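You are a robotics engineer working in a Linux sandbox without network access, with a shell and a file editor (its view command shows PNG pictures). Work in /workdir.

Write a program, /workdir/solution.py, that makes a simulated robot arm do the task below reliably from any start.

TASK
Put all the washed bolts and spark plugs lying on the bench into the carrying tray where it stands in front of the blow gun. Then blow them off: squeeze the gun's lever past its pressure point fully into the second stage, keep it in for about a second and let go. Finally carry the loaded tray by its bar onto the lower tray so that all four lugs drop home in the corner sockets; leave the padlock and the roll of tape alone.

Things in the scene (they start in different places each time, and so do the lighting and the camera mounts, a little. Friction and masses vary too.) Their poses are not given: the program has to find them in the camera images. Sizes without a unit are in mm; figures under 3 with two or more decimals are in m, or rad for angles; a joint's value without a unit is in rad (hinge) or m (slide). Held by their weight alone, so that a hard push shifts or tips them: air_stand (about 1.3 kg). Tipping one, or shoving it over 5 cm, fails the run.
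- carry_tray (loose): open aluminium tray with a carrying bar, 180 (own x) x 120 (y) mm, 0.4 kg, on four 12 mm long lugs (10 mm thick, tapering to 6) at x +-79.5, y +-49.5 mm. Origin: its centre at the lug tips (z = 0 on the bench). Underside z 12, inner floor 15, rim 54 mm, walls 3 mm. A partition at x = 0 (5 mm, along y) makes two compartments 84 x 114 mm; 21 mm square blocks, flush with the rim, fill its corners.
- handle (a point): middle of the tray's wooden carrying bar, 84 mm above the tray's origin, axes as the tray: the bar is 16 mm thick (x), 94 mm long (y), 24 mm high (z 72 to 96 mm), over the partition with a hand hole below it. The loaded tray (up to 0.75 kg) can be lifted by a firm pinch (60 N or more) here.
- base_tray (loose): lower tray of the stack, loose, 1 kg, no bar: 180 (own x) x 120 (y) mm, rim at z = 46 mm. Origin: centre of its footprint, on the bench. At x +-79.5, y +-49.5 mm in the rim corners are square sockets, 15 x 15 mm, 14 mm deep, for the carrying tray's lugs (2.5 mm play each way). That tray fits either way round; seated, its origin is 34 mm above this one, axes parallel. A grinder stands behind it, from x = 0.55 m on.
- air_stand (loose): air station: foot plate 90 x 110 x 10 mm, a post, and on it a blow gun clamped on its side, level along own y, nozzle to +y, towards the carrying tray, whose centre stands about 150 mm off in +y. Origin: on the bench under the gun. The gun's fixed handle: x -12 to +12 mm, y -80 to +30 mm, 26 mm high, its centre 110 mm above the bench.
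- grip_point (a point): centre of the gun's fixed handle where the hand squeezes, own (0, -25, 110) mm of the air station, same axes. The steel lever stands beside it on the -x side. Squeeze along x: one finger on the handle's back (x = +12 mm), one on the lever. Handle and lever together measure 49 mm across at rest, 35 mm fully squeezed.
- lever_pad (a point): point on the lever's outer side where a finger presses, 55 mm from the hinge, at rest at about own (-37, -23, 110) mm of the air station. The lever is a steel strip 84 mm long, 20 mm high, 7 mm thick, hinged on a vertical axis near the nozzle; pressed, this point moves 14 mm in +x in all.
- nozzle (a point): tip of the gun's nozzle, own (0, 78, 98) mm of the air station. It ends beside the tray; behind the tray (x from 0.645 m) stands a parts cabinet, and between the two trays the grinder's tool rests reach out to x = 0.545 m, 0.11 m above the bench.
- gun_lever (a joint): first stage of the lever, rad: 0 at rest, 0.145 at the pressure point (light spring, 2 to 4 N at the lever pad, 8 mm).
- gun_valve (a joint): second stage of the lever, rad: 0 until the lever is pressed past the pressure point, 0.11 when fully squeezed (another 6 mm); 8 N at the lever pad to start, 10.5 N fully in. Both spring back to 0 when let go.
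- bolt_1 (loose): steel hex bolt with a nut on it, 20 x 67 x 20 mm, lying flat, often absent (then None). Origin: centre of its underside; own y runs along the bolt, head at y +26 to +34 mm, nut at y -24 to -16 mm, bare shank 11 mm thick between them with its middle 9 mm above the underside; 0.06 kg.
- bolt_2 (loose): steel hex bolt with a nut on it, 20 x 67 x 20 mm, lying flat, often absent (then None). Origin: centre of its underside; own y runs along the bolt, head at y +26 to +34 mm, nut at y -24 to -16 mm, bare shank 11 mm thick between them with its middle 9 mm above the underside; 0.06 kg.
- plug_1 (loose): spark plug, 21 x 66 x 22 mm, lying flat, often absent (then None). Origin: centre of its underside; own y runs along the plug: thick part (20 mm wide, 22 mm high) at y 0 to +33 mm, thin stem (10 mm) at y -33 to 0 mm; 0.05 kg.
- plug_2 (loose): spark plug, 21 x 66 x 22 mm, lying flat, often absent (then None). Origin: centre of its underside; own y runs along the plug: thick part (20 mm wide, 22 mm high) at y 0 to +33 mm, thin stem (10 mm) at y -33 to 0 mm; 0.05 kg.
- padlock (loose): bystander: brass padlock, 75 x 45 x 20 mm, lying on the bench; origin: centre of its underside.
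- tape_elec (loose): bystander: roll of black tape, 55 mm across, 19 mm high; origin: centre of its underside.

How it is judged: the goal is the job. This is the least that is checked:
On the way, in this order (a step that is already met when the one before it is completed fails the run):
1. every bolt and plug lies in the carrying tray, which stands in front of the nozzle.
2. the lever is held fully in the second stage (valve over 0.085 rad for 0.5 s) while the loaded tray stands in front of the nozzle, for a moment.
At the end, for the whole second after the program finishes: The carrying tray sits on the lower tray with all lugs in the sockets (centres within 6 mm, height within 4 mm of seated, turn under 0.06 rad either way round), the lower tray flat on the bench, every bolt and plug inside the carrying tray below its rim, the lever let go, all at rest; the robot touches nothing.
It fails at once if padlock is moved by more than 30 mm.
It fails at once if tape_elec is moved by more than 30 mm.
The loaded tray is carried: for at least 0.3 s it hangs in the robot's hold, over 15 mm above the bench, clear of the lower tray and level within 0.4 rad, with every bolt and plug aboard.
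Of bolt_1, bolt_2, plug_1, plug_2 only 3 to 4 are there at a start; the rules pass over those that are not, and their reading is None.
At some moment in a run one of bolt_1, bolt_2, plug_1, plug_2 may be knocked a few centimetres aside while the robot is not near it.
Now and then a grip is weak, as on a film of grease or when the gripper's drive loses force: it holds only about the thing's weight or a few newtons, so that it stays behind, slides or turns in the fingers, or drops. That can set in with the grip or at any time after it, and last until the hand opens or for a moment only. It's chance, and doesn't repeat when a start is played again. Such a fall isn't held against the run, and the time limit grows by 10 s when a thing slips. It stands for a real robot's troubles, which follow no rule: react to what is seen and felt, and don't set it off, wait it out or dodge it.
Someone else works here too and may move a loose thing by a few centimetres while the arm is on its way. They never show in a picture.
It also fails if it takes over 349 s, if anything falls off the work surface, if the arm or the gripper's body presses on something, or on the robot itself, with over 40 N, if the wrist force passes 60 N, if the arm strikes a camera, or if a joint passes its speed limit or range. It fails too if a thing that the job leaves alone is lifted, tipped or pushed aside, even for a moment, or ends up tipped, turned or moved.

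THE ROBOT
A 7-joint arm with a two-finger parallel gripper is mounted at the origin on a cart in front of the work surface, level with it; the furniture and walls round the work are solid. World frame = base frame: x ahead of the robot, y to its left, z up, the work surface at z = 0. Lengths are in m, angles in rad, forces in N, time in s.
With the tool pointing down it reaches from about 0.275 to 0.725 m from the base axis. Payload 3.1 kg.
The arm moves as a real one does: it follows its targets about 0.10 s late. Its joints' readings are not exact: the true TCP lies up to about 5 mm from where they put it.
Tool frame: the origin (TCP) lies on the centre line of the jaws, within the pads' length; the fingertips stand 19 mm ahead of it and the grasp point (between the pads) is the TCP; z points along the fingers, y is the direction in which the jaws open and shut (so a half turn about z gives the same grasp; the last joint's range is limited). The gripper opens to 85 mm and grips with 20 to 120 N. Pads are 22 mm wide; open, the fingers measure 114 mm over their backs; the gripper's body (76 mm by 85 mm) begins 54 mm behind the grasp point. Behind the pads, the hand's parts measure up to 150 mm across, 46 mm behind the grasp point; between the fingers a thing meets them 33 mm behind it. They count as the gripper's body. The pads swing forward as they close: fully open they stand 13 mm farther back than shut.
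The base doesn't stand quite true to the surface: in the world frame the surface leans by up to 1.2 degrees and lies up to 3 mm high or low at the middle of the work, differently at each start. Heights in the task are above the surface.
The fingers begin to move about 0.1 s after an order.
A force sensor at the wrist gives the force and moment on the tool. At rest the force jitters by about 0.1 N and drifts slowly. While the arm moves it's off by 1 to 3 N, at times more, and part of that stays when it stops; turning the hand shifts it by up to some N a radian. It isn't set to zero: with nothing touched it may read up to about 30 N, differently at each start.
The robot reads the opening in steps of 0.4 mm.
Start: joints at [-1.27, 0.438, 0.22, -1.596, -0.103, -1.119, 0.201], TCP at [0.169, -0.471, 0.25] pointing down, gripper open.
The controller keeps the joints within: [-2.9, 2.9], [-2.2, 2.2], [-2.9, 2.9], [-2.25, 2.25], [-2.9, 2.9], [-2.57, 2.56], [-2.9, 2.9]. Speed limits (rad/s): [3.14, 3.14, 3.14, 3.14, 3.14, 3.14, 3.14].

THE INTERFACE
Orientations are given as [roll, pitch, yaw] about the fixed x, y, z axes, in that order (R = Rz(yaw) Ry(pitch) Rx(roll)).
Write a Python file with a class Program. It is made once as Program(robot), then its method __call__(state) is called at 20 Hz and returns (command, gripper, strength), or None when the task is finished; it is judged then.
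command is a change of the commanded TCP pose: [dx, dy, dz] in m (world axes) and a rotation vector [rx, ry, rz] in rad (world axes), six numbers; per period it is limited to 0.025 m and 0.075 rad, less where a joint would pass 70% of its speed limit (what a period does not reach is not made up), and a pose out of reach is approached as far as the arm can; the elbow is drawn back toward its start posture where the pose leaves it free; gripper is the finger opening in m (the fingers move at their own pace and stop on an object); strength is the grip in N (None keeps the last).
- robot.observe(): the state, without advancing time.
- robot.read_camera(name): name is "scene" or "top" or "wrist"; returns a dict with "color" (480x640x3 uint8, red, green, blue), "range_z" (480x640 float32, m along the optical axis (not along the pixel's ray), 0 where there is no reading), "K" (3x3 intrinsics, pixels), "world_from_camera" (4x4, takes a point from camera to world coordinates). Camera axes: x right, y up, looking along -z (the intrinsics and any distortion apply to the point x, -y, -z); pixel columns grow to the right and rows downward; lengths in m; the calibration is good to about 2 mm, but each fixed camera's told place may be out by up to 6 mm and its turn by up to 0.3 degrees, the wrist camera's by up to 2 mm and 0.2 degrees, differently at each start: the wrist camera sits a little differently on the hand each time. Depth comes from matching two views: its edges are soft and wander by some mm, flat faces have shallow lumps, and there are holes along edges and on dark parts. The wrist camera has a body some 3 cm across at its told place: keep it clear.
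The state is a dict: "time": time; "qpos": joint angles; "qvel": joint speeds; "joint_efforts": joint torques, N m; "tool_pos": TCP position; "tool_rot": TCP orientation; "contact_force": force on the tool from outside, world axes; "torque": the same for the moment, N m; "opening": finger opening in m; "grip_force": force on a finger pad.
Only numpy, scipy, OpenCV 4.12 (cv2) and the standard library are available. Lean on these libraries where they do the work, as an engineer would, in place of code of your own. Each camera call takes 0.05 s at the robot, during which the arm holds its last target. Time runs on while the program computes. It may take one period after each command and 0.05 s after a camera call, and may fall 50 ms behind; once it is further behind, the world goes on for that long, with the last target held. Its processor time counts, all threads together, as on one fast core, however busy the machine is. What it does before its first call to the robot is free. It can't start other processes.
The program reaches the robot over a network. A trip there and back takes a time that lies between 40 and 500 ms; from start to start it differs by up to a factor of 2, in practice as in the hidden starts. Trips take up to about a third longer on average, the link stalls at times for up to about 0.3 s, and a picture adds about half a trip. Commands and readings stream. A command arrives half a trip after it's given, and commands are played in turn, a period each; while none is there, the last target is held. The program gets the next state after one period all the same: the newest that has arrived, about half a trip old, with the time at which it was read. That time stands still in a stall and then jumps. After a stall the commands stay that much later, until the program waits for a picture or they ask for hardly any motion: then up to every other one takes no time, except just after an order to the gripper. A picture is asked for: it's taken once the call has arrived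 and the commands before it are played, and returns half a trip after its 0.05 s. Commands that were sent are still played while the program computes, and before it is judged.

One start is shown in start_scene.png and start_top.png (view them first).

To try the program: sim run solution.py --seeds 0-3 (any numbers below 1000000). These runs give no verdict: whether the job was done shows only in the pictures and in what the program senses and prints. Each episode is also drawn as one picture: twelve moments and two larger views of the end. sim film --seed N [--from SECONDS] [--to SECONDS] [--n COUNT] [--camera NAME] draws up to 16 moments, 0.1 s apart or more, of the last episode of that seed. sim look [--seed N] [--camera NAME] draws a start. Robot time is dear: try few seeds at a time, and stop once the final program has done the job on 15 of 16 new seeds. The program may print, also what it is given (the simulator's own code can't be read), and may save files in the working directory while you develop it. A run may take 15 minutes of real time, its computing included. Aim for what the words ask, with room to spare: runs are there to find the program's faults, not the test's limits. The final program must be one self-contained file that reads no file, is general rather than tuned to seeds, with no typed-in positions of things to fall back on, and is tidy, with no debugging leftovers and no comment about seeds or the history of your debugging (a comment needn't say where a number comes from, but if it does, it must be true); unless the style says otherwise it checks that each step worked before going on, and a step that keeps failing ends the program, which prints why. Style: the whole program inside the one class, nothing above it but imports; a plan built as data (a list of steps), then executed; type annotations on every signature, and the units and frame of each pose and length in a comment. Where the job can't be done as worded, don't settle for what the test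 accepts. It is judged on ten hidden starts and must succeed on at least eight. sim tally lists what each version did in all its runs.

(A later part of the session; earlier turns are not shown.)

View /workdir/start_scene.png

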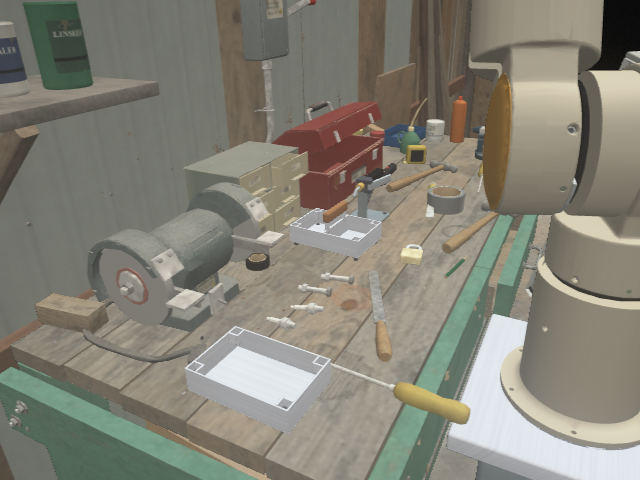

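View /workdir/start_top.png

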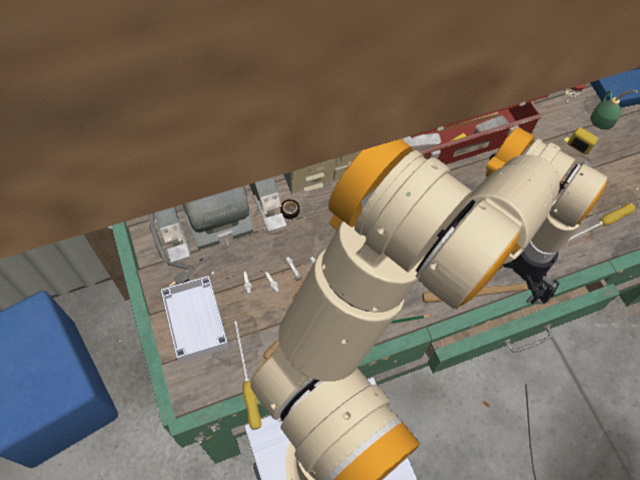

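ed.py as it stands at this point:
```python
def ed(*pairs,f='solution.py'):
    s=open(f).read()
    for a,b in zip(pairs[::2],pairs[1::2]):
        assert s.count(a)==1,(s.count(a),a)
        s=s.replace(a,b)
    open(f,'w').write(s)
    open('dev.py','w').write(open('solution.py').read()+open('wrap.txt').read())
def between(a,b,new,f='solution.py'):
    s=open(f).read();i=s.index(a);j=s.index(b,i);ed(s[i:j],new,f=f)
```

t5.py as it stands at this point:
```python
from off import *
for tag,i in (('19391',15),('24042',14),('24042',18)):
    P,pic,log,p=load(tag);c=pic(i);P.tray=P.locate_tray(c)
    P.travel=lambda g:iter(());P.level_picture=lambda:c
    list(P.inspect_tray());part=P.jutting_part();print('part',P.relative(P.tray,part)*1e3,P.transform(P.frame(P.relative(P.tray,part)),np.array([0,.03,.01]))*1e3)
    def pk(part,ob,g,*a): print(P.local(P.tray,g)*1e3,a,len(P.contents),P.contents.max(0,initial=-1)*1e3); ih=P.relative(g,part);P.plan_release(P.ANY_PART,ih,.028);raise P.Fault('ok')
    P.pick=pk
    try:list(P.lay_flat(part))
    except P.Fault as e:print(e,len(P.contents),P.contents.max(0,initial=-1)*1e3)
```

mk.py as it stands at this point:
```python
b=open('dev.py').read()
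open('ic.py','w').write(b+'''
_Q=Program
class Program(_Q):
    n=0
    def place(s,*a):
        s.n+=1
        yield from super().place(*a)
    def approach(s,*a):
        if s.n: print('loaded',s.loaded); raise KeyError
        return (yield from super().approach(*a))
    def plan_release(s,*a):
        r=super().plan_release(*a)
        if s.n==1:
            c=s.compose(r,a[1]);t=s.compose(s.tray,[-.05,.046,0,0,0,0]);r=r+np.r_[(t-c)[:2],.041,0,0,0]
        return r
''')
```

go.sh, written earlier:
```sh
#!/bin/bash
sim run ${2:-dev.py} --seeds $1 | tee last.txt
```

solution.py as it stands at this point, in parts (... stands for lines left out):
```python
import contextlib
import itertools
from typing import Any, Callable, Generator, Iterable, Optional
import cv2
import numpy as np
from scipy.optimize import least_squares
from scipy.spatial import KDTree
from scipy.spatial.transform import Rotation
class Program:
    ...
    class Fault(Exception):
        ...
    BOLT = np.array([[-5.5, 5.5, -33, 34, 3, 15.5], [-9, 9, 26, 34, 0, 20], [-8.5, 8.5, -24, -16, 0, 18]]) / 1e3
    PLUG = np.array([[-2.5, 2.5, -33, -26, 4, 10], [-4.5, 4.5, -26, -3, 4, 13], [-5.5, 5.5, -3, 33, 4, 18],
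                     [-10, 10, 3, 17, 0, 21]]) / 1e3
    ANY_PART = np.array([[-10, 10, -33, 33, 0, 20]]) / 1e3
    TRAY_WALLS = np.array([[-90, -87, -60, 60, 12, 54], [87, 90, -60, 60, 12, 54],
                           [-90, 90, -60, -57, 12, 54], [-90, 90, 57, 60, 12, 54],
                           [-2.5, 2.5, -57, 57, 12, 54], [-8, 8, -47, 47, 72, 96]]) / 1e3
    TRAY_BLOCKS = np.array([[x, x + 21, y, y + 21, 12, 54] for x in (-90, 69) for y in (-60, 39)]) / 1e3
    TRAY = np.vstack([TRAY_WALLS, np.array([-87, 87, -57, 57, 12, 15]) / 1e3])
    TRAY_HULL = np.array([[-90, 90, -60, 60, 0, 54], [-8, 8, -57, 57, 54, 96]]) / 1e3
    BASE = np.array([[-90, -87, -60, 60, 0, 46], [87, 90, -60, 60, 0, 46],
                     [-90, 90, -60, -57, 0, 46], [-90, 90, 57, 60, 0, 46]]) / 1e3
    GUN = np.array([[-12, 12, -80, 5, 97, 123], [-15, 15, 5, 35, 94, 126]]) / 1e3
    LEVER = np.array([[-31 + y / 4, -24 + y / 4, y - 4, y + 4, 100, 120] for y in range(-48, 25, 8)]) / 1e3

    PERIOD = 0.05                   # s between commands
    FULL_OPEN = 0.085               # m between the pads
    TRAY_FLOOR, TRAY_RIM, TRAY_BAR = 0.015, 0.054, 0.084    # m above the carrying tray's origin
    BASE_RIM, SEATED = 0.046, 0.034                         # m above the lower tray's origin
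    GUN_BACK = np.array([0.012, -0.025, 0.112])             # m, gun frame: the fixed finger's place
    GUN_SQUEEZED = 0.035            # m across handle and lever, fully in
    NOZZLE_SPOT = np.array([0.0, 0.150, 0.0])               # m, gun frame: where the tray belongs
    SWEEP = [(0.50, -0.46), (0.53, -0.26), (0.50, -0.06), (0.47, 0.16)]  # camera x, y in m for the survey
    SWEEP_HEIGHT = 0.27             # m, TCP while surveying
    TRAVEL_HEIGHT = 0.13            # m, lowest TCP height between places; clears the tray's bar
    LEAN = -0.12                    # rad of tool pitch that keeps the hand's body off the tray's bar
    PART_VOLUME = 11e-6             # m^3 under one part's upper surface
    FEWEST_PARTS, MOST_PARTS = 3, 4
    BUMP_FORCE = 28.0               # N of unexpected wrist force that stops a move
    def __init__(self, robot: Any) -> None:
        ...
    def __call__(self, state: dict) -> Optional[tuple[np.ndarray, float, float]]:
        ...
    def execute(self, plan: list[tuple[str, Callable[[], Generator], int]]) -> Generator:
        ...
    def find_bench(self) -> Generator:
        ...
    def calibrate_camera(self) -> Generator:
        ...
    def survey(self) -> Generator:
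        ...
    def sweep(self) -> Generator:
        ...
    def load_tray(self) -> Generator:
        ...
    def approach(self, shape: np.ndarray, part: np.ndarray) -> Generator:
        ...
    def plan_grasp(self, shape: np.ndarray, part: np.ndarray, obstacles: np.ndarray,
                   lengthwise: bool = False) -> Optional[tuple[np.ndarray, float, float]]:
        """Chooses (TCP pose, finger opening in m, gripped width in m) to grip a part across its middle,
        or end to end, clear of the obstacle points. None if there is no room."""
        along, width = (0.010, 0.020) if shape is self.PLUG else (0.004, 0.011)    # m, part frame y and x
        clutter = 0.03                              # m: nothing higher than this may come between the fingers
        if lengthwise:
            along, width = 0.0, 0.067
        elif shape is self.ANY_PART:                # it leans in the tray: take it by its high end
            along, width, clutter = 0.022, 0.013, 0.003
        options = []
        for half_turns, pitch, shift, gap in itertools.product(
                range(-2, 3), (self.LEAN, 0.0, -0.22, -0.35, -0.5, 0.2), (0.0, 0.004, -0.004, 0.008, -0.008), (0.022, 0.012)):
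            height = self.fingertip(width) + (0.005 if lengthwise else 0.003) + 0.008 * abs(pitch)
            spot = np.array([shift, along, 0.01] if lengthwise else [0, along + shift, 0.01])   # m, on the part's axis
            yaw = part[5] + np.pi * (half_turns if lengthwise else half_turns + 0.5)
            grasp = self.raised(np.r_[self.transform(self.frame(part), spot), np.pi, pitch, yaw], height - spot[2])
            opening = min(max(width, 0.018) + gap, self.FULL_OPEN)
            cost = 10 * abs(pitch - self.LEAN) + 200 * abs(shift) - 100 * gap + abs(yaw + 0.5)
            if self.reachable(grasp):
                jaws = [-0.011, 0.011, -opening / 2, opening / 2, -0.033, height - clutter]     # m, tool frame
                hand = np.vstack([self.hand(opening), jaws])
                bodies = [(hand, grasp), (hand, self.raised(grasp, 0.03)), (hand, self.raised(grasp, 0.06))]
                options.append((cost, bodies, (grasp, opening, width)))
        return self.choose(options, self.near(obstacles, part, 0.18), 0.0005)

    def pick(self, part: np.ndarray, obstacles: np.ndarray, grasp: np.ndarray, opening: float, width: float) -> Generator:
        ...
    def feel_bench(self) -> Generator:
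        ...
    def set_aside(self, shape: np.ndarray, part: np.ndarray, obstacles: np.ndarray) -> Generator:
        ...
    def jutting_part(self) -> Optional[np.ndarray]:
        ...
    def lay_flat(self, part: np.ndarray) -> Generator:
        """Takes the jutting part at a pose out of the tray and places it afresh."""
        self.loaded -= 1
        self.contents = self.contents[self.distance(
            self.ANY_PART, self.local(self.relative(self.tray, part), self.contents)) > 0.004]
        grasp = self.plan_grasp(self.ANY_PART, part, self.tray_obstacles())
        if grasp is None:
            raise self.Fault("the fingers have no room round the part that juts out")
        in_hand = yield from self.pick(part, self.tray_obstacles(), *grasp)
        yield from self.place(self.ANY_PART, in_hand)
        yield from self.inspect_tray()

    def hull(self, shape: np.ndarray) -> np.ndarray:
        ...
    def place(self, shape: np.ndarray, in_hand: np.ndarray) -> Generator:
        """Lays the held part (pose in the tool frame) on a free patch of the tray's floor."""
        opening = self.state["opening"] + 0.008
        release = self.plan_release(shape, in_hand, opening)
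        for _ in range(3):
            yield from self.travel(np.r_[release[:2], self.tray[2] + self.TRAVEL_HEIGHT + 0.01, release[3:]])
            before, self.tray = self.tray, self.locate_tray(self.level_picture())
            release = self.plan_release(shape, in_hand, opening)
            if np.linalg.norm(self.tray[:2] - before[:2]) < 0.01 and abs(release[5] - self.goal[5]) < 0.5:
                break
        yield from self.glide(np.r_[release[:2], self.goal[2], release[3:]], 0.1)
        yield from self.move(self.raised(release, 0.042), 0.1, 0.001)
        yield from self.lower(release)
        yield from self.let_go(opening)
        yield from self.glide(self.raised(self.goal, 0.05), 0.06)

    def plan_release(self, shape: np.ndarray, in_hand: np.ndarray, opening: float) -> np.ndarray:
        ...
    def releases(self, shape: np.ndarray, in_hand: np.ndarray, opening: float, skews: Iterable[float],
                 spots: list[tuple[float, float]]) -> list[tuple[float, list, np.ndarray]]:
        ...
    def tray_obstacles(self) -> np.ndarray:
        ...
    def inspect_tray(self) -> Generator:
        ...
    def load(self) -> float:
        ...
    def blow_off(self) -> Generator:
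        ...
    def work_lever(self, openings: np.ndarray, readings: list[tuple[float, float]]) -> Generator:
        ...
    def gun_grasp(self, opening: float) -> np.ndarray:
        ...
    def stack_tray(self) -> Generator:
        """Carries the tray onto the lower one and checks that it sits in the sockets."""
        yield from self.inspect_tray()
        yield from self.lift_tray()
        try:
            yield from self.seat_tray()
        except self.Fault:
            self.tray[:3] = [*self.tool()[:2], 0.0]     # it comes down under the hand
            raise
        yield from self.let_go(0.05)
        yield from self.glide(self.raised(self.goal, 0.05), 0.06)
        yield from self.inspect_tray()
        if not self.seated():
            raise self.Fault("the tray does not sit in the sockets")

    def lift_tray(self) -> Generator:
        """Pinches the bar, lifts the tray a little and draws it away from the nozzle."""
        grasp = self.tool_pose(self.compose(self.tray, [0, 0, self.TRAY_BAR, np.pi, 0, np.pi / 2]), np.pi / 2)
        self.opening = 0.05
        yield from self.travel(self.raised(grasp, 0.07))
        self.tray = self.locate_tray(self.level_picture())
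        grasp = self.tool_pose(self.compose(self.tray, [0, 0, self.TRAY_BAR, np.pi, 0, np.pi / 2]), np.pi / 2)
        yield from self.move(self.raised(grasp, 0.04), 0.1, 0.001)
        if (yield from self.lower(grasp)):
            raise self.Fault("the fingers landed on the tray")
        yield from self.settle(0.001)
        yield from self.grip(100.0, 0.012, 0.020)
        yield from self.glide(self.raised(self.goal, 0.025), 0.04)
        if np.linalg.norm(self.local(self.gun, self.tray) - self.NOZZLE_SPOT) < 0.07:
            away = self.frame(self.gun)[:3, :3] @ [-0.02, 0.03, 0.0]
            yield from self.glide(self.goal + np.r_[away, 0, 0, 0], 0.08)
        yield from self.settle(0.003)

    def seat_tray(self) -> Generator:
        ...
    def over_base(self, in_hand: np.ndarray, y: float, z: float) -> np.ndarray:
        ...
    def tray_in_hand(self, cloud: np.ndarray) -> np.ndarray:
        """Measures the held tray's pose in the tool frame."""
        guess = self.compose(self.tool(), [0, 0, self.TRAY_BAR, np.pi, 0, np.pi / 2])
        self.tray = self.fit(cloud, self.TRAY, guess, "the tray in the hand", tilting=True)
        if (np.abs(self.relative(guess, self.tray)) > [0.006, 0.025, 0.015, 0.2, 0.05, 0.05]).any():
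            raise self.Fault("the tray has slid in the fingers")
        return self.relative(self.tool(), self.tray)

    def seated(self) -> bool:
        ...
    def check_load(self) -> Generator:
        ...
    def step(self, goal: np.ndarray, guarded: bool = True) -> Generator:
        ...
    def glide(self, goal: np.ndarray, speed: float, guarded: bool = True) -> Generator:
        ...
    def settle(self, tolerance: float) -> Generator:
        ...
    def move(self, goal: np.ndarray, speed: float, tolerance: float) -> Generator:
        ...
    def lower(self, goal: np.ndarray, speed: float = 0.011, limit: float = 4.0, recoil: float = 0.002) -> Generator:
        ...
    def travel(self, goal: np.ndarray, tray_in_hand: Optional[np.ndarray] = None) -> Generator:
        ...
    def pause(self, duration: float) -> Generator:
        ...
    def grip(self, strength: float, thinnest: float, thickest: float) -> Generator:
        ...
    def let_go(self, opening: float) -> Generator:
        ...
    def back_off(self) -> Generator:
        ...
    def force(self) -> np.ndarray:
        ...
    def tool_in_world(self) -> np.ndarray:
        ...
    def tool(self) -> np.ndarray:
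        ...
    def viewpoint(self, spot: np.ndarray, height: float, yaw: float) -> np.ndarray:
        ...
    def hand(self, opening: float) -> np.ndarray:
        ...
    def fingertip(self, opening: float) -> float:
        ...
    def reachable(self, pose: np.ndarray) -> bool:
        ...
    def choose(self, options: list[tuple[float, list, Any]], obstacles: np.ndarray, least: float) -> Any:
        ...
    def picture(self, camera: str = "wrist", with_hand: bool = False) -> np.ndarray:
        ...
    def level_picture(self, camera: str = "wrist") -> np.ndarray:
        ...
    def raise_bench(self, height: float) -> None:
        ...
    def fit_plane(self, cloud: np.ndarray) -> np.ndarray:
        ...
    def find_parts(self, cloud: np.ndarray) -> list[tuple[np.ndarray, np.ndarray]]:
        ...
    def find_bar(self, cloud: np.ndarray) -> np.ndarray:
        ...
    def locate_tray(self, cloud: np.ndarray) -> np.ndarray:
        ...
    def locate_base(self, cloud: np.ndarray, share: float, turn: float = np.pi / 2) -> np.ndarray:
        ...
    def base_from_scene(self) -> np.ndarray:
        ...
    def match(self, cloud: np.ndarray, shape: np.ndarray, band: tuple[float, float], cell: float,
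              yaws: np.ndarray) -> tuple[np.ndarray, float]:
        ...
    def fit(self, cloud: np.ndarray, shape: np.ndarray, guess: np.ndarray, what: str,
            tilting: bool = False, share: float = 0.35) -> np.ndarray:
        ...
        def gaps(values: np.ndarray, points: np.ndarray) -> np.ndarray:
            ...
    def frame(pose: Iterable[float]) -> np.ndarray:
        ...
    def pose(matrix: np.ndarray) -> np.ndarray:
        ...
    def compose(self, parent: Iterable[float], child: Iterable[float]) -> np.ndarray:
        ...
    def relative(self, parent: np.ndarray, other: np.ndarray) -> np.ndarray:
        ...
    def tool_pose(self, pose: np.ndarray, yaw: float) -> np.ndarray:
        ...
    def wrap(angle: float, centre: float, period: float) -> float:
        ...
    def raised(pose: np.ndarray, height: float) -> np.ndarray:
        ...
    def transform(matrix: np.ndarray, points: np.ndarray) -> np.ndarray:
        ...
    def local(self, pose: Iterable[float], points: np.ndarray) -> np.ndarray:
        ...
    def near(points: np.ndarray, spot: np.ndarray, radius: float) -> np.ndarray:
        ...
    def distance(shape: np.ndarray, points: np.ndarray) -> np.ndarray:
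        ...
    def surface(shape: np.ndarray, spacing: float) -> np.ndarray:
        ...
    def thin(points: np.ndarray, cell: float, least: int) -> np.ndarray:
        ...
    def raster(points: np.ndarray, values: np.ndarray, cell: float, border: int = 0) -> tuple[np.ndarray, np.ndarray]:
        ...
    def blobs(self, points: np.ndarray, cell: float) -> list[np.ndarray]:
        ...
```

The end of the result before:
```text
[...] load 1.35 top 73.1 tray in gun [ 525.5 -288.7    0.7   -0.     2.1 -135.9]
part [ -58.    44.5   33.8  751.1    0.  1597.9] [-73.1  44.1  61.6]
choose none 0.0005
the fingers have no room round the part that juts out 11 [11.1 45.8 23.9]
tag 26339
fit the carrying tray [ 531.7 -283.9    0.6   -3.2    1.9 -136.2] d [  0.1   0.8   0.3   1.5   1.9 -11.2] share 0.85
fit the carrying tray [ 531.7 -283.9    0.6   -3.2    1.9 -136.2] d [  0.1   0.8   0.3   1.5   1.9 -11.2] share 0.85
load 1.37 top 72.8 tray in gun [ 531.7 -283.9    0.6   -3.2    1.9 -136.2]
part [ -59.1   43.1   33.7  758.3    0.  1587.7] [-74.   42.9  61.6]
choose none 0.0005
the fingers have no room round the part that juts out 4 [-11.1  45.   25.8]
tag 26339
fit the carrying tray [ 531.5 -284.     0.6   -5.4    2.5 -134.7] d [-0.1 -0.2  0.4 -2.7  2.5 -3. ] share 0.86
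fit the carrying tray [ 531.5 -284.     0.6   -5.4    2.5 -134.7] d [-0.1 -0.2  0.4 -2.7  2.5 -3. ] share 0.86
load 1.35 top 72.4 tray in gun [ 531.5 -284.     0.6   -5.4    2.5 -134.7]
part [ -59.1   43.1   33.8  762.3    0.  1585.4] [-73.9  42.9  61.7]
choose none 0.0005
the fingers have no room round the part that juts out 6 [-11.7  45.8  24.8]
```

```bash
cd /workdir; python3 - <<'E'
from ed import *
ed('''        clutter = 0.03                              # m: nothing higher than this may come between the fingers
        if lengthwise:
            along, width = 0.0, 0.067
''','''        tips, clutter = 0.003, 0.03                 # m above its underside: fingertips, anything else between them
        if lengthwise:
            along, width, tips = 0.0, 0.067, 0.005
''',"along, width, clutter = 0.022, 0.013, 0.003","along, width, tips, clutter = 0.022, 0.013, 0.007, 0.007",
"(0.005 if lengthwise else 0.003)","tips")
E
python3 t5.py | grep -v -e fit -e load; python3 t5.py | grep -q 'no room' || { python3 mk.py; sim run ic.py --seeds 12 | grep -v -e File -e '  \^' ; grep -E 'load|none|grip|choose|True|share' d/r19391.txt | tail -12; }
```

```text
tag 15899
part [ -58.    44.5   33.8  751.1    0.  1597.9] [-73.1  44.1  61.6]
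choose 0.0005 cost -0.2 gap 3.4 cpu 0.02 [ 459.2 -235.2   79.2 3141.6 -120.  -108.8]
[-73.1  44.1  78.4] (0.039999999999999994, 0.013) 11 [11.1 45.8 23.9]
choose -0.001 cost 3.3 gap 4.9 cpu 0.01 [ 469.  -258.8   83.9 3141.6 -120.  -135.9]
ok 11 [11.1 45.8 23.9]
tag 26339
part [ -59.1   43.1   33.7  758.3    0.  1587.7] [-74.   42.9  61.6]
choose 0.0005 cost -0.2 gap 3.4 cpu 0.03 [ 464.4 -231.2   79.  3141.6 -120.  -119.3]
[-74.   42.8  78.3] (0.039999999999999994, 0.013) 4 [-11.1  45.   25.8]
choose -0.001 cost 3.3 gap 4.9 cpu 0.00 [ 475.4 -253.8   84.1 3141.6 -120.  -136.2]
ok 4 [-11.1  45.   25.8]
tag 26339
part [ -59.1   43.1   33.8  762.3    0.  1585.4] [-73.9  42.9  61.7]
choose 0.0005 cost -0.2 gap 3.6 cpu 0.02 [ 464.2 -231.3   79.  3141.6 -120.  -120. ]
[-73.9  42.8  78.5] (0.039999999999999994, 0.013) 6 [-11.7  45.8  24.8]
choose -0.001 cost 3.3 gap 5.0 cpu 0.00 [ 475.3 -254.    84.2 3141.6 -120.  -134.7]
ok 6 [-11.7  45.8  24.8]
seed 12: ran (70.98 s, 3.73 s of it while the program computed)
  peaks (forces smoothed over 0.04 s; joint_speed as a share of its limit): {'wrist_N': 12.15, 'joint_speed': 0.36}; upsets: ['bolt_2 knocked at 14.7 s']
  printed:
    tag 19391
      0.6 s  find the bench: done
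      8.8 s  calibrate the wrist camera: done
     18.6 s  survey the bench: done
    cam [0.2 0.7 1.8]
    loaded 1
    Traceback (most recent call last):
    KeyError
seed 12 drawn, picture: /workdir/pics/film_24_12.png
1 run
34.4 p13 choose -0.001 cost 0.3 gap 5.6 cpu 0.00 [ 481.1 -260.1   40.1 3141.6 -120.  -136.1]
36.8 p14 fit the carrying tray [ 525.2 -288.9    0.4   -3.4    4.6 -133.4] d [-0.9 -0.1  0.  -2.7  4.6 21.4] share 0.56
36.8 p14 choose -0.001 cost 0.3 gap 5.6 cpu 0.00 [ 480.1 -260.6   39.9 3141.6 -120.  -133.4]
47.3 p15 fit the carrying tray [ 526.2 -288.5    0.6   -1.6    1.1 -136.8] d [ 0.2  0.7  0.   3.1  1.1 -1.6] share 0.85
47.3 p15 load 1.34 top 73.1 tray in gun [  19.   141.4    0.6   -1.6    1.1 -145.2]
47.3 p15 choose 0.0005 cost -0.2 gap 3.8 cpu 0.00 [ 459.6 -235.    79.4 3141.6 -120.  -118.5]
56.8 p15 grip 16.1 49 [-0.5  0.1  1.8]
57.4 p15 choose -0.001 cost 3.3 gap 4.9 cpu 0.00 [ 470.2 -258.6   84.  3141.6 -120.  -136.8]
58.8 p16 fit the carrying tray [ 525.4 -288.9    0.3   -1.7    2.9 -134.9] d [-0.5  0.7 -0.   2.1  2.9 13.2] share 0.58
58.8 p16 choose -0.001 cost 3.3 gap 4.9 cpu 0.00 [ 469.4 -259.1   83.8 3141.6 -120.  -134.9]
69.5 p17 fit the carrying tray [ 526.3 -288.5    0.6   -1.3    1.1 -137.8] d [-0.1  1.8  0.   3.1  1.1  6.9] share 0.86
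69.5 p17 load 0.98 top 35.8 tray in gun [  19.   141.4    0.6   -1.3    1.1 -146.2]
```

```bash
cd /workdir; python3 - <<'E'
from ed import *
ed("self.travel(np.r_[release[:2], self.tray[2] + self.TRAVEL_HEIGHT + 0.01, release[3:]])","self.travel(self.raised(release, 0.1))",
"        yield from self.place(self.ANY_PART","        yield from self.glide(self.raised(self.goal, 0.07), 0.1)    # its low end must clear the bar\n        yield from self.place(self.ANY_PART",
'''        yield from self.lift_tray()
''','''        if self.tray[2] > self.SEATED / 2 and self.seated():        # it slipped, but into the sockets
            return
        yield from self.lift_tray()
''',
'''        grasp = self.tool_pose(self.compose(self.tray, [0, 0, self.TRAY_BAR, np.pi, 0, np.pi / 2]), np.pi / 2)
        self.opening = 0.05
        yield from self.travel(self.raised(grasp, 0.07))
        self.tray = self.locate_tray(self.level_picture())
        grasp = self.tool_pose(self.compose(self.tray, [0, 0, self.TRAY_BAR, np.pi, 0, np.pi / 2]), np.pi / 2)
''','''        self.opening = 0.05
        yield from self.travel(self.raised(self.tool_pose(self.compose(self.tray, self.BAR_GRASP), np.pi / 2), 0.07))
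        self.tray = self.locate_tray(self.level_picture())
        grasp = self.tool_pose(self.compose(self.tray, self.BAR_GRASP), np.pi / 2)
''',
"self.compose(self.tool(), [0, 0, self.TRAY_BAR, np.pi, 0, np.pi / 2])","self.compose(self.tool(), self.relative(self.BAR_GRASP, np.zeros(6)))",
"    TRAY_FLOOR, TRAY_RIM, TRAY_BAR = 0.015, 0.054, 0.084    # m above the carrying tray's origin\n","    BAR_GRASP = np.array([0, 0, 0.084, np.pi, 0, np.pi / 2])    # TCP pose in the carrying tray's frame\n    TRAY_FLOOR, TRAY_RIM = 0.015, 0.054                     # m above the carrying tray's origin\n")
import numpy as np
from solution import *
print(KDTree(Program.thin(np.zeros((0,4)),.002,2)[:,:2]).query(np.zeros((2,2)),distance_upper_bound=.002))
E
sed -n 1,420p solution.py; awk 'length>120' solution.py
```

```text
(array([inf, inf]), array([0, 0]))
import contextlib
import itertools
from typing import Any, Callable, Generator, Iterable, Optional

import cv2
import numpy as np
from scipy.optimize import least_squares
from scipy.spatial import KDTree
from scipy.spatial.transform import Rotation


class Program:
    """Loads bolts and plugs into the carrying tray, blows them off and stacks the tray.

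    Units are m, rad, N and s unless a comment says mm.
    Bench frame: the world frame, tilted and raised so that the bench top is z = 0.
    A pose is [x, y, z, roll, pitch, yaw]; poses, points and heights are in the bench frame
    unless a comment names another one. A cloud has rows [x, y, z, whiteness 0..255].
    A shape is a list of boxes [x0, x1, y0, y1, z0, z1] in the thing's own frame.
    Actions are generators that yield one arm command per period and raise Fault on failure.
    """

    class Fault(Exception):
        """A step did not have the effect it should have had."""

    # Shapes, each in its own frame, written in mm and stored in m.
    BOLT = np.array([[-5.5, 5.5, -33, 34, 3, 15.5], [-9, 9, 26, 34, 0, 20], [-8.5, 8.5, -24, -16, 0, 18]]) / 1e3
    PLUG = np.array([[-2.5, 2.5, -33, -26, 4, 10], [-4.5, 4.5, -26, -3, 4, 13], [-5.5, 5.5, -3, 33, 4, 18],
                     [-10, 10, 3, 17, 0, 21]]) / 1e3
    ANY_PART = np.array([[-10, 10, -33, 33, 0, 20]]) / 1e3
    TRAY_WALLS = np.array([[-90, -87, -60, 60, 12, 54], [87, 90, -60, 60, 12, 54],
                           [-90, 90, -60, -57, 12, 54], [-90, 90, 57, 60, 12, 54],
                           [-2.5, 2.5, -57, 57, 12, 54], [-8, 8, -47, 47, 72, 96]]) / 1e3
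    TRAY_BLOCKS = np.array([[x, x + 21, y, y + 21, 12, 54] for x in (-90, 69) for y in (-60, 39)]) / 1e3
    TRAY = np.vstack([TRAY_WALLS, np.array([-87, 87, -57, 57, 12, 15]) / 1e3])
    TRAY_HULL = np.array([[-90, 90, -60, 60, 0, 54], [-8, 8, -57, 57, 54, 96]]) / 1e3
    BASE = np.array([[-90, -87, -60, 60, 0, 46], [87, 90, -60, 60, 0, 46],
                     [-90, 90, -60, -57, 0, 46], [-90, 90, 57, 60, 0, 46]]) / 1e3
    GUN = np.array([[-12, 12, -80, 5, 97, 123], [-15, 15, 5, 35, 94, 126]]) / 1e3
    LEVER = np.array([[-31 + y / 4, -24 + y / 4, y - 4, y + 4, 100, 120] for y in range(-48, 25, 8)]) / 1e3

    PERIOD = 0.05                   # s between commands
    FULL_OPEN = 0.085               # m between the pads
    BAR_GRASP = np.array([0, 0, 0.084, np.pi, 0, np.pi / 2])    # TCP pose in the carrying tray's frame
    TRAY_FLOOR, TRAY_RIM = 0.015, 0.054                     # m above the carrying tray's origin
    BASE_RIM, SEATED = 0.046, 0.034                         # m above the lower tray's origin
    GUN_BACK = np.array([0.012, -0.025, 0.112])             # m, gun frame: the fixed finger's place
    GUN_SQUEEZED = 0.035            # m across handle and lever, fully in
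    NOZZLE_SPOT = np.array([0.0, 0.150, 0.0])               # m, gun frame: where the tray belongs
    SWEEP = [(0.50, -0.46), (0.53, -0.26), (0.50, -0.06), (0.47, 0.16)]  # camera x, y in m for the survey
    SWEEP_HEIGHT = 0.27             # m, TCP while surveying
    TRAVEL_HEIGHT = 0.13            # m, lowest TCP height between places; clears the tray's bar
    LEAN = -0.12                    # rad of tool pitch that keeps the hand's body off the tray's bar
    PART_VOLUME = 11e-6             # m^3 under one part's upper surface
    FEWEST_PARTS, MOST_PARTS = 3, 4
    BUMP_FORCE = 28.0               # N of unexpected wrist force that stops a move

    def __init__(self, robot: Any) -> None:
        self.robot = robot
        self.state = robot.observe()
        self.bench = np.eye(4)                      # world from bench
        self.target = self.tool_in_world()          # commanded TCP, 4x4 in the world frame
        self.goal = self.tool()                     # commanded TCP pose, yaw not wrapped
        self.opening, self.strength = self.FULL_OPEN, 40.0
        self.rest_force = np.array(self.state["contact_force"])     # N, world axes, nothing touched
        self.holding = False
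        self.camera_on_tool = np.zeros(3)           # m, tool frame
        self.camera_error = np.zeros(3)             # m, tool frame: the camera's told less its true place
        self.bench_felt = False
        self.eye = np.zeros(3)                      # m, where the last picture was taken from
        self.fixtures = np.zeros((0, 3))            # m, points on the tall things round the work
        self.backdrop = np.zeros((0, 3))            # m, the same as the scene camera sees them
        self.contents = np.zeros((0, 3))            # m, tray frame, points on the parts in the tray
        self.scene_error = np.zeros(6)              # lower tray's pose by wrist less by scene camera
        self.tray, self.base, self.gun = np.zeros((3, 6))           # poses, found by survey()
        self.parts: list[tuple[np.ndarray, np.ndarray]] = []        # (shape, pose) of parts on the bench
        self.part_count, self.loaded = self.FEWEST_PARTS, 0         # parts in all, parts in the tray
        plan = [                                    # (name, action, attempts)
            ("find the bench", self.find_bench, 2),
            ("calibrate the wrist camera", self.calibrate_camera, 3),
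            ("survey the bench", self.survey, 3),
            ("load the tray", self.load_tray, 7),
            ("blow off the parts", self.blow_off, 4),
            ("stack the tray", self.stack_tray, 4),
            ("check the load", self.check_load, 2),
        ]
        self.commands = self.execute(plan)

    def __call__(self, state: dict) -> Optional[tuple[np.ndarray, float, float]]:
        self.state = state
        command = next(self.commands, None)
        return None if command is None else (command, self.opening, self.strength)

    def execute(self, plan: list[tuple[str, Callable[[], Generator], int]]) -> Generator:
        """Runs the steps in turn; a step that uses up its attempts ends the program."""
        for name, action, attempts in plan:
            for _ in range(attempts):
                try:
                    yield from action()
                    print(f"{self.state['time']:5.1f} s  {name}: done")
                    break
                except self.Fault as fault:
                    print(f"{self.state['time']:5.1f} s  {name}: {fault}")
                    yield from self.back_off()
            else:
                print(f"Stopped: could not {name} in {attempts} attempts.")
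                return

    # ------------------------------------------------------------------ step: survey

    def find_bench(self) -> Generator:
        """Sets up the bench frame and notes the tall furniture while the arm is still out of the way."""
        slope_x, slope_y, height = self.fit_plane(self.picture("scene"))
        self.bench = self.bench @ self.frame([0, 0, height, slope_y, -slope_x, 0])
        cloud = self.near(self.picture("scene"), np.zeros(2), 1.0)
        self.backdrop = self.thin(cloud[(cloud[:, 0] > self.goal[0] + 0.3) & (cloud[:, 2] > 0.14)], 0.012, 3)
        yield from self.pause(0.1)

    def calibrate_camera(self) -> Generator:
        """Measures the wrist camera's sideways mounting error on the finger pads, whose place is known."""
        yield from self.travel(self.viewpoint(np.array(self.SWEEP[0]), self.SWEEP_HEIGHT, -np.pi / 2))
        for _ in range(5):                          # the arm must not creep while the picture is taken
            yield from self.pause(0.6)
            before, cloud = self.tool(), self.picture(with_hand=True)
            if np.linalg.norm(self.tool()[:3] - before[:3]) < 0.0003:
                break
        pads = self.local(self.tool(), cloud)
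        pads = pads[(pads[:, 2] > -0.025) & (pads[:, 2] < 0.0)]
        front, inner = pads[:, 0] - 0.011, np.abs(pads[:, 1]) - self.state["opening"] / 2      # m off the pads' faces
        on_front = (np.abs(front) < 0.004) & (np.abs(inner - 0.004) < 0.002)
        on_inner = (np.abs(inner) < 0.004) & (np.abs(pads[:, 0]) < 0.006)
        if min(on_front.sum(), on_inner.sum()) < 20:
            raise self.Fault("the finger pads are not to be seen")
        self.camera_error[:2] += np.median(front[on_front]), np.median((inner * np.sign(pads[:, 1]))[on_inner])

    def survey(self) -> Generator:
        """Finds both trays, the gun, the parts and the obstacles near them."""
        cloud = yield from self.sweep()
        cloud = cloud[self.distance(self.TRAY_HULL, self.local(self.tray, cloud)) > 0.008]
        tall = self.thin(cloud[cloud[:, 2] > 0.065], 0.006, 4)
        self.fixtures = np.vstack([tall, self.backdrop[KDTree(tall).query(self.backdrop)[0] > 0.02]])
        self.base = self.locate_base(cloud, 0.7)
        self.gun, misfit = self.match(self.near(cloud, self.tray, 0.32), np.vstack([self.GUN, self.LEVER]),
                                      (0.105, 0.135), 0.003, np.arange(-np.pi, np.pi, 0.07))
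        if misfit > 0.5:
            raise self.Fault("the blow gun is not to be seen")
        self.part_count = max(self.FEWEST_PARTS, len(self.parts))
        yield from self.travel(self.viewpoint(self.base, 0.20, -np.pi / 2))
        self.base, self.scene_error = self.locate_base(self.level_picture(), 0.7), np.zeros(6)
        self.scene_error = self.base - self.base_from_scene()
        if np.linalg.norm(self.scene_error[:3]) > 0.02:
            raise self.Fault("the cameras disagree about the lower tray")

    def sweep(self) -> Generator:
        """Photographs the work area, finds the carrying tray and the parts on the bench, returns the cloud."""
        self.opening, clouds = self.FULL_OPEN, []
        for spot in self.SWEEP[::1 if self.goal[1] < -0.15 else -1]:
            yield from self.travel(self.viewpoint(np.array(spot), self.SWEEP_HEIGHT, -np.pi / 2))
            clouds.append(self.level_picture())
        cloud = np.vstack(clouds)
        self.tray = self.find_bar(cloud)
        parts = self.find_parts(cloud)
        self.parts = [parts[index] for index in np.argsort([pose[1] for _, pose in parts])]
        return cloud

    # ------------------------------------------------------------------ step: load

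    def load_tray(self) -> Generator:
        """Moves parts into the tray until the bench is clear and all are seen inside."""
        yield from self.inspect_tray()
        for _ in range(4 * self.part_count):
            if self.jutting_part() is not None:
                yield from self.lay_flat(self.jutting_part())
            before = self.loaded
            if before >= self.MOST_PARTS and not self.parts:
                break
            if not self.parts:
                yield from self.sweep()
            if not self.parts:
                break
            shape, part, obstacles = yield from self.approach(*self.parts.pop(0))
            grasp = self.plan_grasp(shape, part, obstacles)
            if grasp is None:
                yield from self.set_aside(shape, part, obstacles)
                continue
            in_hand = yield from self.pick(part, obstacles, *grasp)
            yield from self.place(self.hull(shape), in_hand)
            yield from self.inspect_tray()
            if self.loaded <= before:
                raise self.Fault("the part did not arrive in the tray")
        if self.parts or self.loaded < self.part_count:
            raise self.Fault("a part is missing from the tray")
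        if self.jutting_part() is not None:
            raise self.Fault("a part juts over the tray's rim")

    def approach(self, shape: np.ndarray, part: np.ndarray) -> Generator:
        """Hovers over the part last seen at a pose; returns its shape, its pose and the points round it."""
        self.opening, obstacles = self.FULL_OPEN, self.fixtures
        for _ in range(3):
            grasp = self.plan_grasp(shape, part, obstacles)
            hover = self.viewpoint(part, 0.2, -np.pi / 2)
            if grasp is not None:                   # 35 mm back, so that the fingers do not hide the part
                hover = np.r_[self.compose(grasp[0], [-0.035, 0, 0, 0, 0, 0])[:2], self.TRAVEL_HEIGHT, grasp[0][3:]]
                hover[4] *= np.hypot(hover[0], hover[1]) > 0.44     # close in, the elbow cannot fold to lean the hand
            yield from self.travel(hover)
            cloud = self.near(self.level_picture(), part, 0.18)
            found = self.find_parts(cloud)
            shifts = [np.linalg.norm(pose[:2] - part[:2]) for _, pose in found]
            if not found:
                self.parts = []
                raise self.Fault("a part is no longer where it was seen")
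            shape, part = found.pop(int(np.argmin(shifts)))
            others = self.thin(cloud[self.distance(shape, self.local(part, cloud)) > 0.004], 0.003, 4)
            neighbours = [self.transform(self.frame(pose), self.surface(self.hull(kind), 0.005)) for kind, pose in found]
            for level in (0.007, 0.016):            # m; as a last resort flat clutter is left to the force guard
                obstacles = np.vstack([self.fixtures, others[others[:, 2] > level], *neighbours])
                if self.plan_grasp(shape, part, obstacles) or self.plan_grasp(shape, part, obstacles, lengthwise=True):
                    break
            if min(shifts) < 0.015:
                break
        self.parts = [entry for entry in self.parts if np.linalg.norm(entry[1][:2] - part[:2]) > 0.012]
        return shape, part, obstacles

    def plan_grasp(self, shape: np.ndarray, part: np.ndarray, obstacles: np.ndarray,
                   lengthwise: bool = False) -> Optional[tuple[np.ndarray, float, float]]:
        """Chooses (TCP pose, finger opening in m, gripped width in m) to grip a part across its middle,
        or end to end, clear of the obstacle points. None if there is no room."""
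        along, width = (0.010, 0.020) if shape is self.PLUG else (0.004, 0.011)    # m, part frame y and x
        tips, clutter = 0.003, 0.03                 # m above its underside: fingertips, anything else between them
        if lengthwise:
            along, width, tips = 0.0, 0.067, 0.005
        elif shape is self.ANY_PART:                # it leans in the tray: take it by its high end
            along, width, tips, clutter = 0.022, 0.013, 0.007, 0.007
        options = []
        for half_turns, pitch, shift, gap in itertools.product(
                range(-2, 3), (self.LEAN, 0.0, -0.22, -0.35, -0.5, 0.2), (0.0, 0.004, -0.004, 0.008, -0.008), (0.022, 0.012)):
            height = self.fingertip(width) + tips + 0.008 * abs(pitch)
            spot = np.array([shift, along, 0.01] if lengthwise else [0, along + shift, 0.01])   # m, on the part's axis
            yaw = part[5] + np.pi * (half_turns if lengthwise else half_turns + 0.5)
            grasp = self.raised(np.r_[self.transform(self.frame(part), spot), np.pi, pitch, yaw], height - spot[2])
            opening = min(max(width, 0.018) + gap, self.FULL_OPEN)
            cost = 10 * abs(pitch - self.LEAN) + 200 * abs(shift) - 100 * gap + abs(yaw + 0.5)
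            if self.reachable(grasp):
                jaws = [-0.011, 0.011, -opening / 2, opening / 2, -0.033, height - clutter]     # m, tool frame
                hand = np.vstack([self.hand(opening), jaws])
                bodies = [(hand, grasp), (hand, self.raised(grasp, 0.03)), (hand, self.raised(grasp, 0.06))]
                options.append((cost, bodies, (grasp, opening, width)))
        return self.choose(options, self.near(obstacles, part, 0.18), 0.0005)

    def pick(self, part: np.ndarray, obstacles: np.ndarray, grasp: np.ndarray, opening: float, width: float) -> Generator:
        """Carries out a planned grasp and lifts the part; returns the part's pose in the tool frame."""
        self.opening = opening
        yield from self.glide(np.r_[grasp[:2], self.goal[2], grasp[3:]], 0.12)
        tallest = min(self.near(obstacles, grasp, 0.055)[:, 2].max(initial=0.0), 0.06)
        yield from self.move(self.raised(grasp, max(0.025, tallest + 0.004)), 0.12, 0.001)
        if (yield from self.lower(grasp)) and self.goal[2] > grasp[2] + 0.004:
            raise self.Fault("the fingers landed on something beside the part")
        if not self.bench_felt and part[2] < 0.005:
            yield from self.feel_bench()
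            yield from self.move(grasp, 0.02, 0.0015)
        yield from self.grip(50.0, width - 0.007, width + 0.014)
        in_hand = self.relative(self.tool(), part)
        in_hand[1] = 0.0                            # the jaws centre the part
        yield from self.glide(self.raised(self.goal, 0.03), 0.08)
        return in_hand

    def feel_bench(self) -> Generator:
        """Touches the bench just below the fingertips, to correct the height the wrist camera gives."""
        recoil = 0.004                              # m
        reach = self.fingertip(self.opening) * np.cos(self.goal[4]) + 0.011 * abs(np.sin(self.goal[4]))
        if (yield from self.lower(np.r_[self.goal[:2], reach - 0.005, self.goal[3:]], 0.003, 2.5, recoil)):
            error = self.goal[2] - recoil - reach
            self.camera_error[2] += error
            self.raise_bench(error)
        self.bench_felt = True

    def set_aside(self, shape: np.ndarray, part: np.ndarray, obstacles: np.ndarray) -> Generator:
        """Takes a hemmed-in part by its ends and lays it down nearby where the fingers fit beside it."""
        grasp = self.plan_grasp(shape, part, obstacles, lengthwise=True)
        room = np.array([[-40, 40, -36, 36, 0, 40], [-75, 75, -40, 45, 40, 120]]) / 1e3    # m, part frame
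        shifts = [np.array([x, y, 0, 0, 0, 0])
                  for x, y in itertools.product(np.linspace(-0.06, 0.04, 11), np.linspace(-0.12, 0.12, 25))]
        shift = None if grasp is None else self.choose(
            [(100 * np.linalg.norm(shift) + 30 * shift[0], [(room, part + shift), (self.hand(grasp[1]), grasp[0] + shift)],
              shift) for shift in shifts], obstacles, 0.0)
        if shift is None:
            if not self.parts:
                raise self.Fault("the fingers have no room round a part")
            self.parts.append((shape, part))        # it may come free once its neighbours are gone
            return
        yield from self.pick(part, obstacles, *grasp)
        yield from self.glide(self.goal + shift, 0.08)
        yield from self.move(self.raised(grasp[0] + shift, 0.01), 0.05, 0.002)
        yield from self.lower(self.raised(grasp[0] + shift, 0.001))
        yield from self.let_go(grasp[1])
        self.parts.insert(0, (shape, part + shift))

    def jutting_part(self) -> Optional[np.ndarray]:
        """Pose of a part that has come to rest in the tray with an end above the rim, if there is one."""
        high = self.contents[self.contents[:, 2] > self.TRAY_RIM + 0.002]
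        if len(high) < 100:
            return None
        points = self.near(self.contents[self.contents[:, 2] > self.TRAY_FLOOR + 0.025], np.median(high, axis=0), 0.06)
        middle = points.mean(axis=0)
        axis = np.linalg.svd(points - middle, full_matrices=False)[2][0]
        axis *= np.copysign(1.0, axis[2])
        back = middle + axis * (np.percentile((points - middle) @ axis, 99) - 0.033)    # the part's upper middle
        attitude = [np.arcsin(axis[2]), 0, np.arctan2(-axis[0], axis[1])]
        return self.compose(self.tray, self.compose([*back, *attitude], [0, 0, -0.017, 0, 0, 0]))

    def lay_flat(self, part: np.ndarray) -> Generator:
        """Takes the jutting part at a pose out of the tray and places it afresh."""
        self.loaded -= 1
        self.contents = self.contents[self.distance(
            self.ANY_PART, self.local(self.relative(self.tray, part), self.contents)) > 0.004]
        grasp = self.plan_grasp(self.ANY_PART, part, self.tray_obstacles())
        if grasp is None:
            raise self.Fault("the fingers have no room round the part that juts out")
        in_hand = yield from self.pick(part, self.tray_obstacles(), *grasp)
        yield from self.glide(self.raised(self.goal, 0.07), 0.1)    # its low end must clear the bar
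        yield from self.place(self.ANY_PART, in_hand)
        yield from self.inspect_tray()

    def hull(self, shape: np.ndarray) -> np.ndarray:
        """The room a part takes up: a plug's thick half counts at its full size throughout."""
        return np.vstack([shape, [-0.010, 0.010, 0.0, 0.033, 0.0, 0.022]]) if shape is self.PLUG else shape

    def place(self, shape: np.ndarray, in_hand: np.ndarray) -> Generator:
        """Lays the held part (pose in the tool frame) on a free patch of the tray's floor."""
        opening = self.state["opening"] + 0.008
        release = self.plan_release(shape, in_hand, opening)
        for _ in range(3):
            yield from self.travel(self.raised(release, 0.1))
            before, self.tray = self.tray, self.locate_tray(self.level_picture())
            release = self.plan_release(shape, in_hand, opening)
            if np.linalg.norm(self.tray[:2] - before[:2]) < 0.01 and abs(release[5] - self.goal[5]) < 0.5:
                break
        yield from self.glide(np.r_[release[:2], self.goal[2], release[3:]], 0.1)
        yield from self.move(self.raised(release, 0.042), 0.1, 0.001)
        yield from self.lower(release)
        yield from self.let_go(opening)
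        yield from self.glide(self.raised(self.goal, 0.05), 0.06)

    def plan_release(self, shape: np.ndarray, in_hand: np.ndarray, opening: float) -> np.ndarray:
        """Chooses the TCP pose at which the held part lies low in a compartment: two side by side
        in each if that can be done, otherwise wherever there is room."""
        tidy = ((0, 0.15, -0.15, 0.3, -0.3), (0.045, 0.049, 0.042), (0.022, -0.022, 0.027, -0.027, 0.014, -0.014))
        anywhere = (np.linspace(-1.5, 1.5, 11), np.linspace(0.025, 0.065, 5), np.linspace(-0.036, 0.036, 9))
        for (skews, xs, ys), least in ((tidy, -0.001), (anywhere, -0.004)):
            release = self.choose(self.releases(shape, in_hand, opening, skews, list(itertools.product(xs, ys))),
                                  self.tray_obstacles(), least)
            if release is not None:
                return release
        raise self.Fault("there is no free place in the tray")

    def releases(self, shape: np.ndarray, in_hand: np.ndarray, opening: float, skews: Iterable[float],
                 spots: list[tuple[float, float]]) -> list[tuple[float, list, np.ndarray]]:
        """Options for choose(): the held part turned by each skew from the tray's x axis, over each
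        spot (distance from the partition and y, in m in the tray frame) of both compartments."""
        corners, hand, tray = self.surface(shape, 1.0), self.hand(opening), self.frame(self.tray)
        options = []
        for half_turns, skew, pitch in itertools.product((0, -1, 1), skews, (self.LEAN, 0.0)):
            attitude = np.array([0, 0, 0, np.pi, pitch, self.tray[5] + half_turns * np.pi + skew])
            hanging = self.compose(attitude, in_hand)       # part pose about the TCP, bench axes
            offset = np.r_[hanging[:2], self.transform(self.frame(hanging), corners)[:, 2].min()]
            side = 1 if half_turns else -1                  # the camera stays over the bar
            for (x, y), drop in itertools.product(spots, (0.001, 0.005, 0.011, 0.025)):
                spot = self.transform(tray, np.array([side * x, y, self.TRAY_FLOOR + drop]))
                release = np.r_[spot - offset, attitude[3:]]
                cost = (0.7 * abs(half_turns) + 3 * abs(skew) + 4 * abs(hanging[3]) + 100 * abs(x - 0.045)
                        + 150 * abs(abs(y) - 0.022) + 250 * drop)
                if self.reachable(release):
                    landed = self.raised(hanging + np.r_[release[:3], 0, 0, 0], -drop)
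                    options.append((cost, [(shape, landed), (hand, release)], release))
        return options

    def tray_obstacles(self) -> np.ndarray:
        """Points on the carrying tray's walls, bar and contents and on the fixtures round it."""
        inside = np.vstack([self.surface(np.vstack([self.TRAY_WALLS, self.TRAY_BLOCKS]), 0.005),
                            self.thin(self.contents, 0.003, 3)])
        return np.vstack([self.transform(self.frame(self.tray), inside), self.near(self.fixtures, self.tray, 0.19)])

    def inspect_tray(self) -> Generator:
        """Looks into the carrying tray from above and updates its pose and contents."""
        for _ in range(3):
            yield from self.travel(self.viewpoint(self.tray, 0.22, -np.pi / 2))
            cloud = self.level_picture()
            try:
                before, self.tray = self.tray, self.locate_tray(cloud)
                if np.linalg.norm(self.tray[:2] - before[:2]) < 0.02:
                    break
            except self.Fault:
                yield from self.sweep()
        else:
            raise self.Fault("the carrying tray cannot be measured")
        points = self.local(self.tray, cloud)
        points = points[(np.abs(points[:, :2]) < [0.087, 0.057]).all(axis=1) & (points[:, 2] > self.TRAY_FLOOR + 0.006)
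                        & (points[:, 2] < 0.09) & (np.abs(points[:, 0]) > 0.011)]
        earlier = self.load()
        self.contents = points[self.distance(np.vstack([self.TRAY_WALLS, self.TRAY_BLOCKS]), points) > 0.003]
        self.loaded += round(self.load() - earlier + 0.1)       # a wall may hide half of a part

    def load(self) -> float:
        """How many parts the tray's contents amount to, by volume."""
        if not len(self.contents):
            return 0.0
        cell = 0.001
        heights, _ = self.raster(self.contents, np.minimum(self.contents[:, 2] - self.TRAY_FLOOR, 0.027), cell)
        return float(heights.sum()) * cell ** 2 / self.PART_VOLUME

    # ------------------------------------------------------------------ step: blow

    def blow_off(self) -> Generator:
        """Squeezes the lever fully for a second. The hand shifts as it closes, so that one finger
        stays on the handle's back and the stand is not pushed."""
        self.opening = self.FULL_OPEN
        for _ in range(3):
            yield from self.travel(self.viewpoint(self.compose(self.gun, [0, -0.02, 0, 0, 0, 0]), 0.19,
                                                  self.gun[5] - np.pi / 2))
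            cloud = self.near(self.level_picture(), self.gun, 0.13)
            neighbours = [self.transform(self.frame(pose), self.surface(self.hull(kind), 0.005)) for kind, pose in found]
                range(-2, 3), (self.LEAN, 0.0, -0.22, -0.35, -0.5, 0.2), (0.0, 0.004, -0.004, 0.008, -0.008), (0.022, 0.012)):
    def pick(self, part: np.ndarray, obstacles: np.ndarray, grasp: np.ndarray, opening: float, width: float) -> Generator:
            [(100 * np.linalg.norm(shift) + 30 * shift[0], [(room, part + shift), (self.hand(grasp[1]), grasp[0] + shift)],
                cloud, blob = (points[self.distance(shape, self.local(pose, points)) > 0.003] for points in (cloud, blob))
```

```bash
cd /workdir; python3 - <<'E'
from ed import *
ed("        self.part_count = max(self.FEWEST_PARTS, len(self.parts))\n","",
'''            shifts = [np.linalg.norm(pose[:2] - part[:2]) for _, pose in found]
            if not found:
                self.parts = []
                raise self.Fault("a part is no longer where it was seen")
''','''            if not found:
                return None
            self.part_count = max(self.part_count, min(self.loaded + len(found), self.MOST_PARTS))
            shifts = [np.linalg.norm(pose[:2] - part[:2]) for _, pose in found]
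''',
'''its pose and the points round it."""''','''its pose and the points round it,
        or None if no part lies there any more."""''',
'''            shape, part, obstacles = yield from self.approach(*self.parts.pop(0))
''','''            sighting = yield from self.approach(*self.parts.pop(0))
            if sighting is None:
                continue
            shape, part, obstacles = sighting
''',
"range(4 * self.part_count)","range(4 * self.MOST_PARTS)",
"# parts in all, parts in the tray","# parts known of, parts in the tray",
"self.surface(self.hull(kind), 0.005)) for kind","self.surface(self.hull(kind), 0.005))\n                          for kind",
"(self.LEAN, 0.0, -0.22, -0.35, -0.5, 0.2), (0.0","(self.LEAN, 0.0, -0.22, -0.35, -0.5, 0.2),\n                (0.0",
"grasp: np.ndarray, opening: float, width: float)","grasp: np.ndarray, opening: float,\n             width: float)",
'''30 * shift[0], [(room, part + shift), (self.hand(grasp[1]), grasp[0] + shift)],
              shift) for shift in shifts], obstacles, 0.0)''','''30 * shift[0],
              [(room, part + shift), (self.hand(grasp[1]), grasp[0] + shift)], shift) for shift in shifts],
            obstacles, 0.0)''',
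"> 0.003] for points in (cloud, blob))","> 0.003]\n                               for points in (cloud, blob))",
'''        tidy = ((0,''','''        # Each set: skews in rad, then distances from the partition and y, in m in the tray frame.
        tidy = ((0,''',
"        cell = 0.001\n","        cell = 0.001                                # m\n",
"and the stand is not pushed.","and the stand is hardly pushed.")
E
rm d/*.pic; ./go.sh 100-107 solution.py | grep -vE 'find the bench: done|calibrate.*done|survey.*done'
```

```text
seed 100: ran (165.75 s, 7.18 s of it while the program computed)
  peaks (forces smoothed over 0.04 s; joint_speed as a share of its limit): {'wrist_N': 14.51, 'joint_speed': 0.39}; upsets: ['plug_2 knocked at 7.6 s']
  printed:
    107.9 s  load the tray: done
    127.2 s  blow off the parts: done
    164.3 s  stack the tray: done
    164.3 s  check the load: done
seed 101: ran (179.55 s, 6.82 s of it while the program computed)
  peaks (forces smoothed over 0.04 s; joint_speed as a share of its limit): {'wrist_N': 21.56, 'joint_speed': 0.4}; upsets: ['bolt_1 knocked at 34.0 s']
  printed:
    125.5 s  load the tray: done
    142.2 s  blow off the parts: done
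    178.1 s  stack the tray: done
    178.1 s  check the load: done
seed 102: ran (204.74 s, 8.39 s of it while the program computed)
  peaks (forces smoothed over 0.04 s; joint_speed as a share of its limit): {'wrist_N': 13.02, 'joint_speed': 0.39}; upsets: ['plug_1 knocked at 10.1 s', 'bolt_1 was moved 26 mm at 16.5 s']
  printed:
    146.5 s  load the tray: done
    164.8 s  blow off the parts: done
    203.3 s  stack the tray: done
    203.3 s  check the load: done
seed 103: ran (187.81 s, 8.2 s of it while the program computed)
  peaks (forces smoothed over 0.04 s; joint_speed as a share of its limit): {'wrist_N': 13.31, 'joint_speed': 0.4}; upsets: ['bolt_1 was moved 18 mm at 14.1 s', 'bolt_2 knocked at 21.9 s']
  printed:
    130.1 s  load the tray: done
    149.8 s  blow off the parts: done
    186.3 s  stack the tray: done
    186.3 s  check the load: done
seed 104: ran (183.47 s, 7.27 s of it while the program computed)
  peaks (forces smoothed over 0.04 s; joint_speed as a share of its limit): {'wrist_N': 13.35, 'joint_speed': 0.39}; upsets: ['bolt_1 knocked at 31.8 s']
  printed:
    126.0 s  load the tray: done
    144.3 s  blow off the parts: done
    182.0 s  stack the tray: done
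    182.0 s  check the load: done
seed 105: ran (175.72 s, 9.14 s of it while the program computed)
  peaks (forces smoothed over 0.04 s; joint_speed as a share of its limit): {'wrist_N': 12.66, 'joint_speed': 0.43}; upsets: ['bolt_2 was moved 29 mm at 17.4 s', 'plug_1 knocked at 38.4 s']
  printed:
    119.0 s  load the tray: done
    139.5 s  blow off the parts: done
    174.3 s  stack the tray: done
    174.3 s  check the load: done
seed 106: ran (184.51 s, 7.18 s of it while the program computed)
  peaks (forces smoothed over 0.04 s; joint_speed as a share of its limit): {'wrist_N': 16.71, 'joint_speed': 0.39}; upsets: ['bolt_2 knocked at 49.4 s']
  printed:
    129.8 s  load the tray: done
    147.4 s  blow off the parts: done
    183.1 s  stack the tray: done
    183.1 s  check the load: done
seed 107: ran (195.06 s, 7.88 s of it while the program computed)
  peaks (forces smoothed over 0.04 s; joint_speed as a share of its limit): {'wrist_N': 12.65, 'joint_speed': 0.4}; upsets: ['bolt_2 knocked at 54.9 s']
  printed:
    139.5 s  load the tray: done
    157.2 s  blow off the parts: done
    193.6 s  stack the tray: done
    193.6 s  check the load: done
seed 100 drawn, picture: /workdir/pics/film_32_100.png
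seed 101 drawn, picture: /workdir/pics/film_32_101.png
seed 102 drawn, picture: /workdir/pics/film_32_102.png
seed 103 drawn, picture: /workdir/pics/film_32_103.png
seed 104 drawn, picture: /workdir/pics/film_32_104.png
seed 105 drawn, picture: /workdir/pics/film_32_105.png
seed 106 drawn, picture: /workdir/pics/film_32_106.png
seed 107 drawn, picture: /workdir/pics/film_32_107.png
8 run
```

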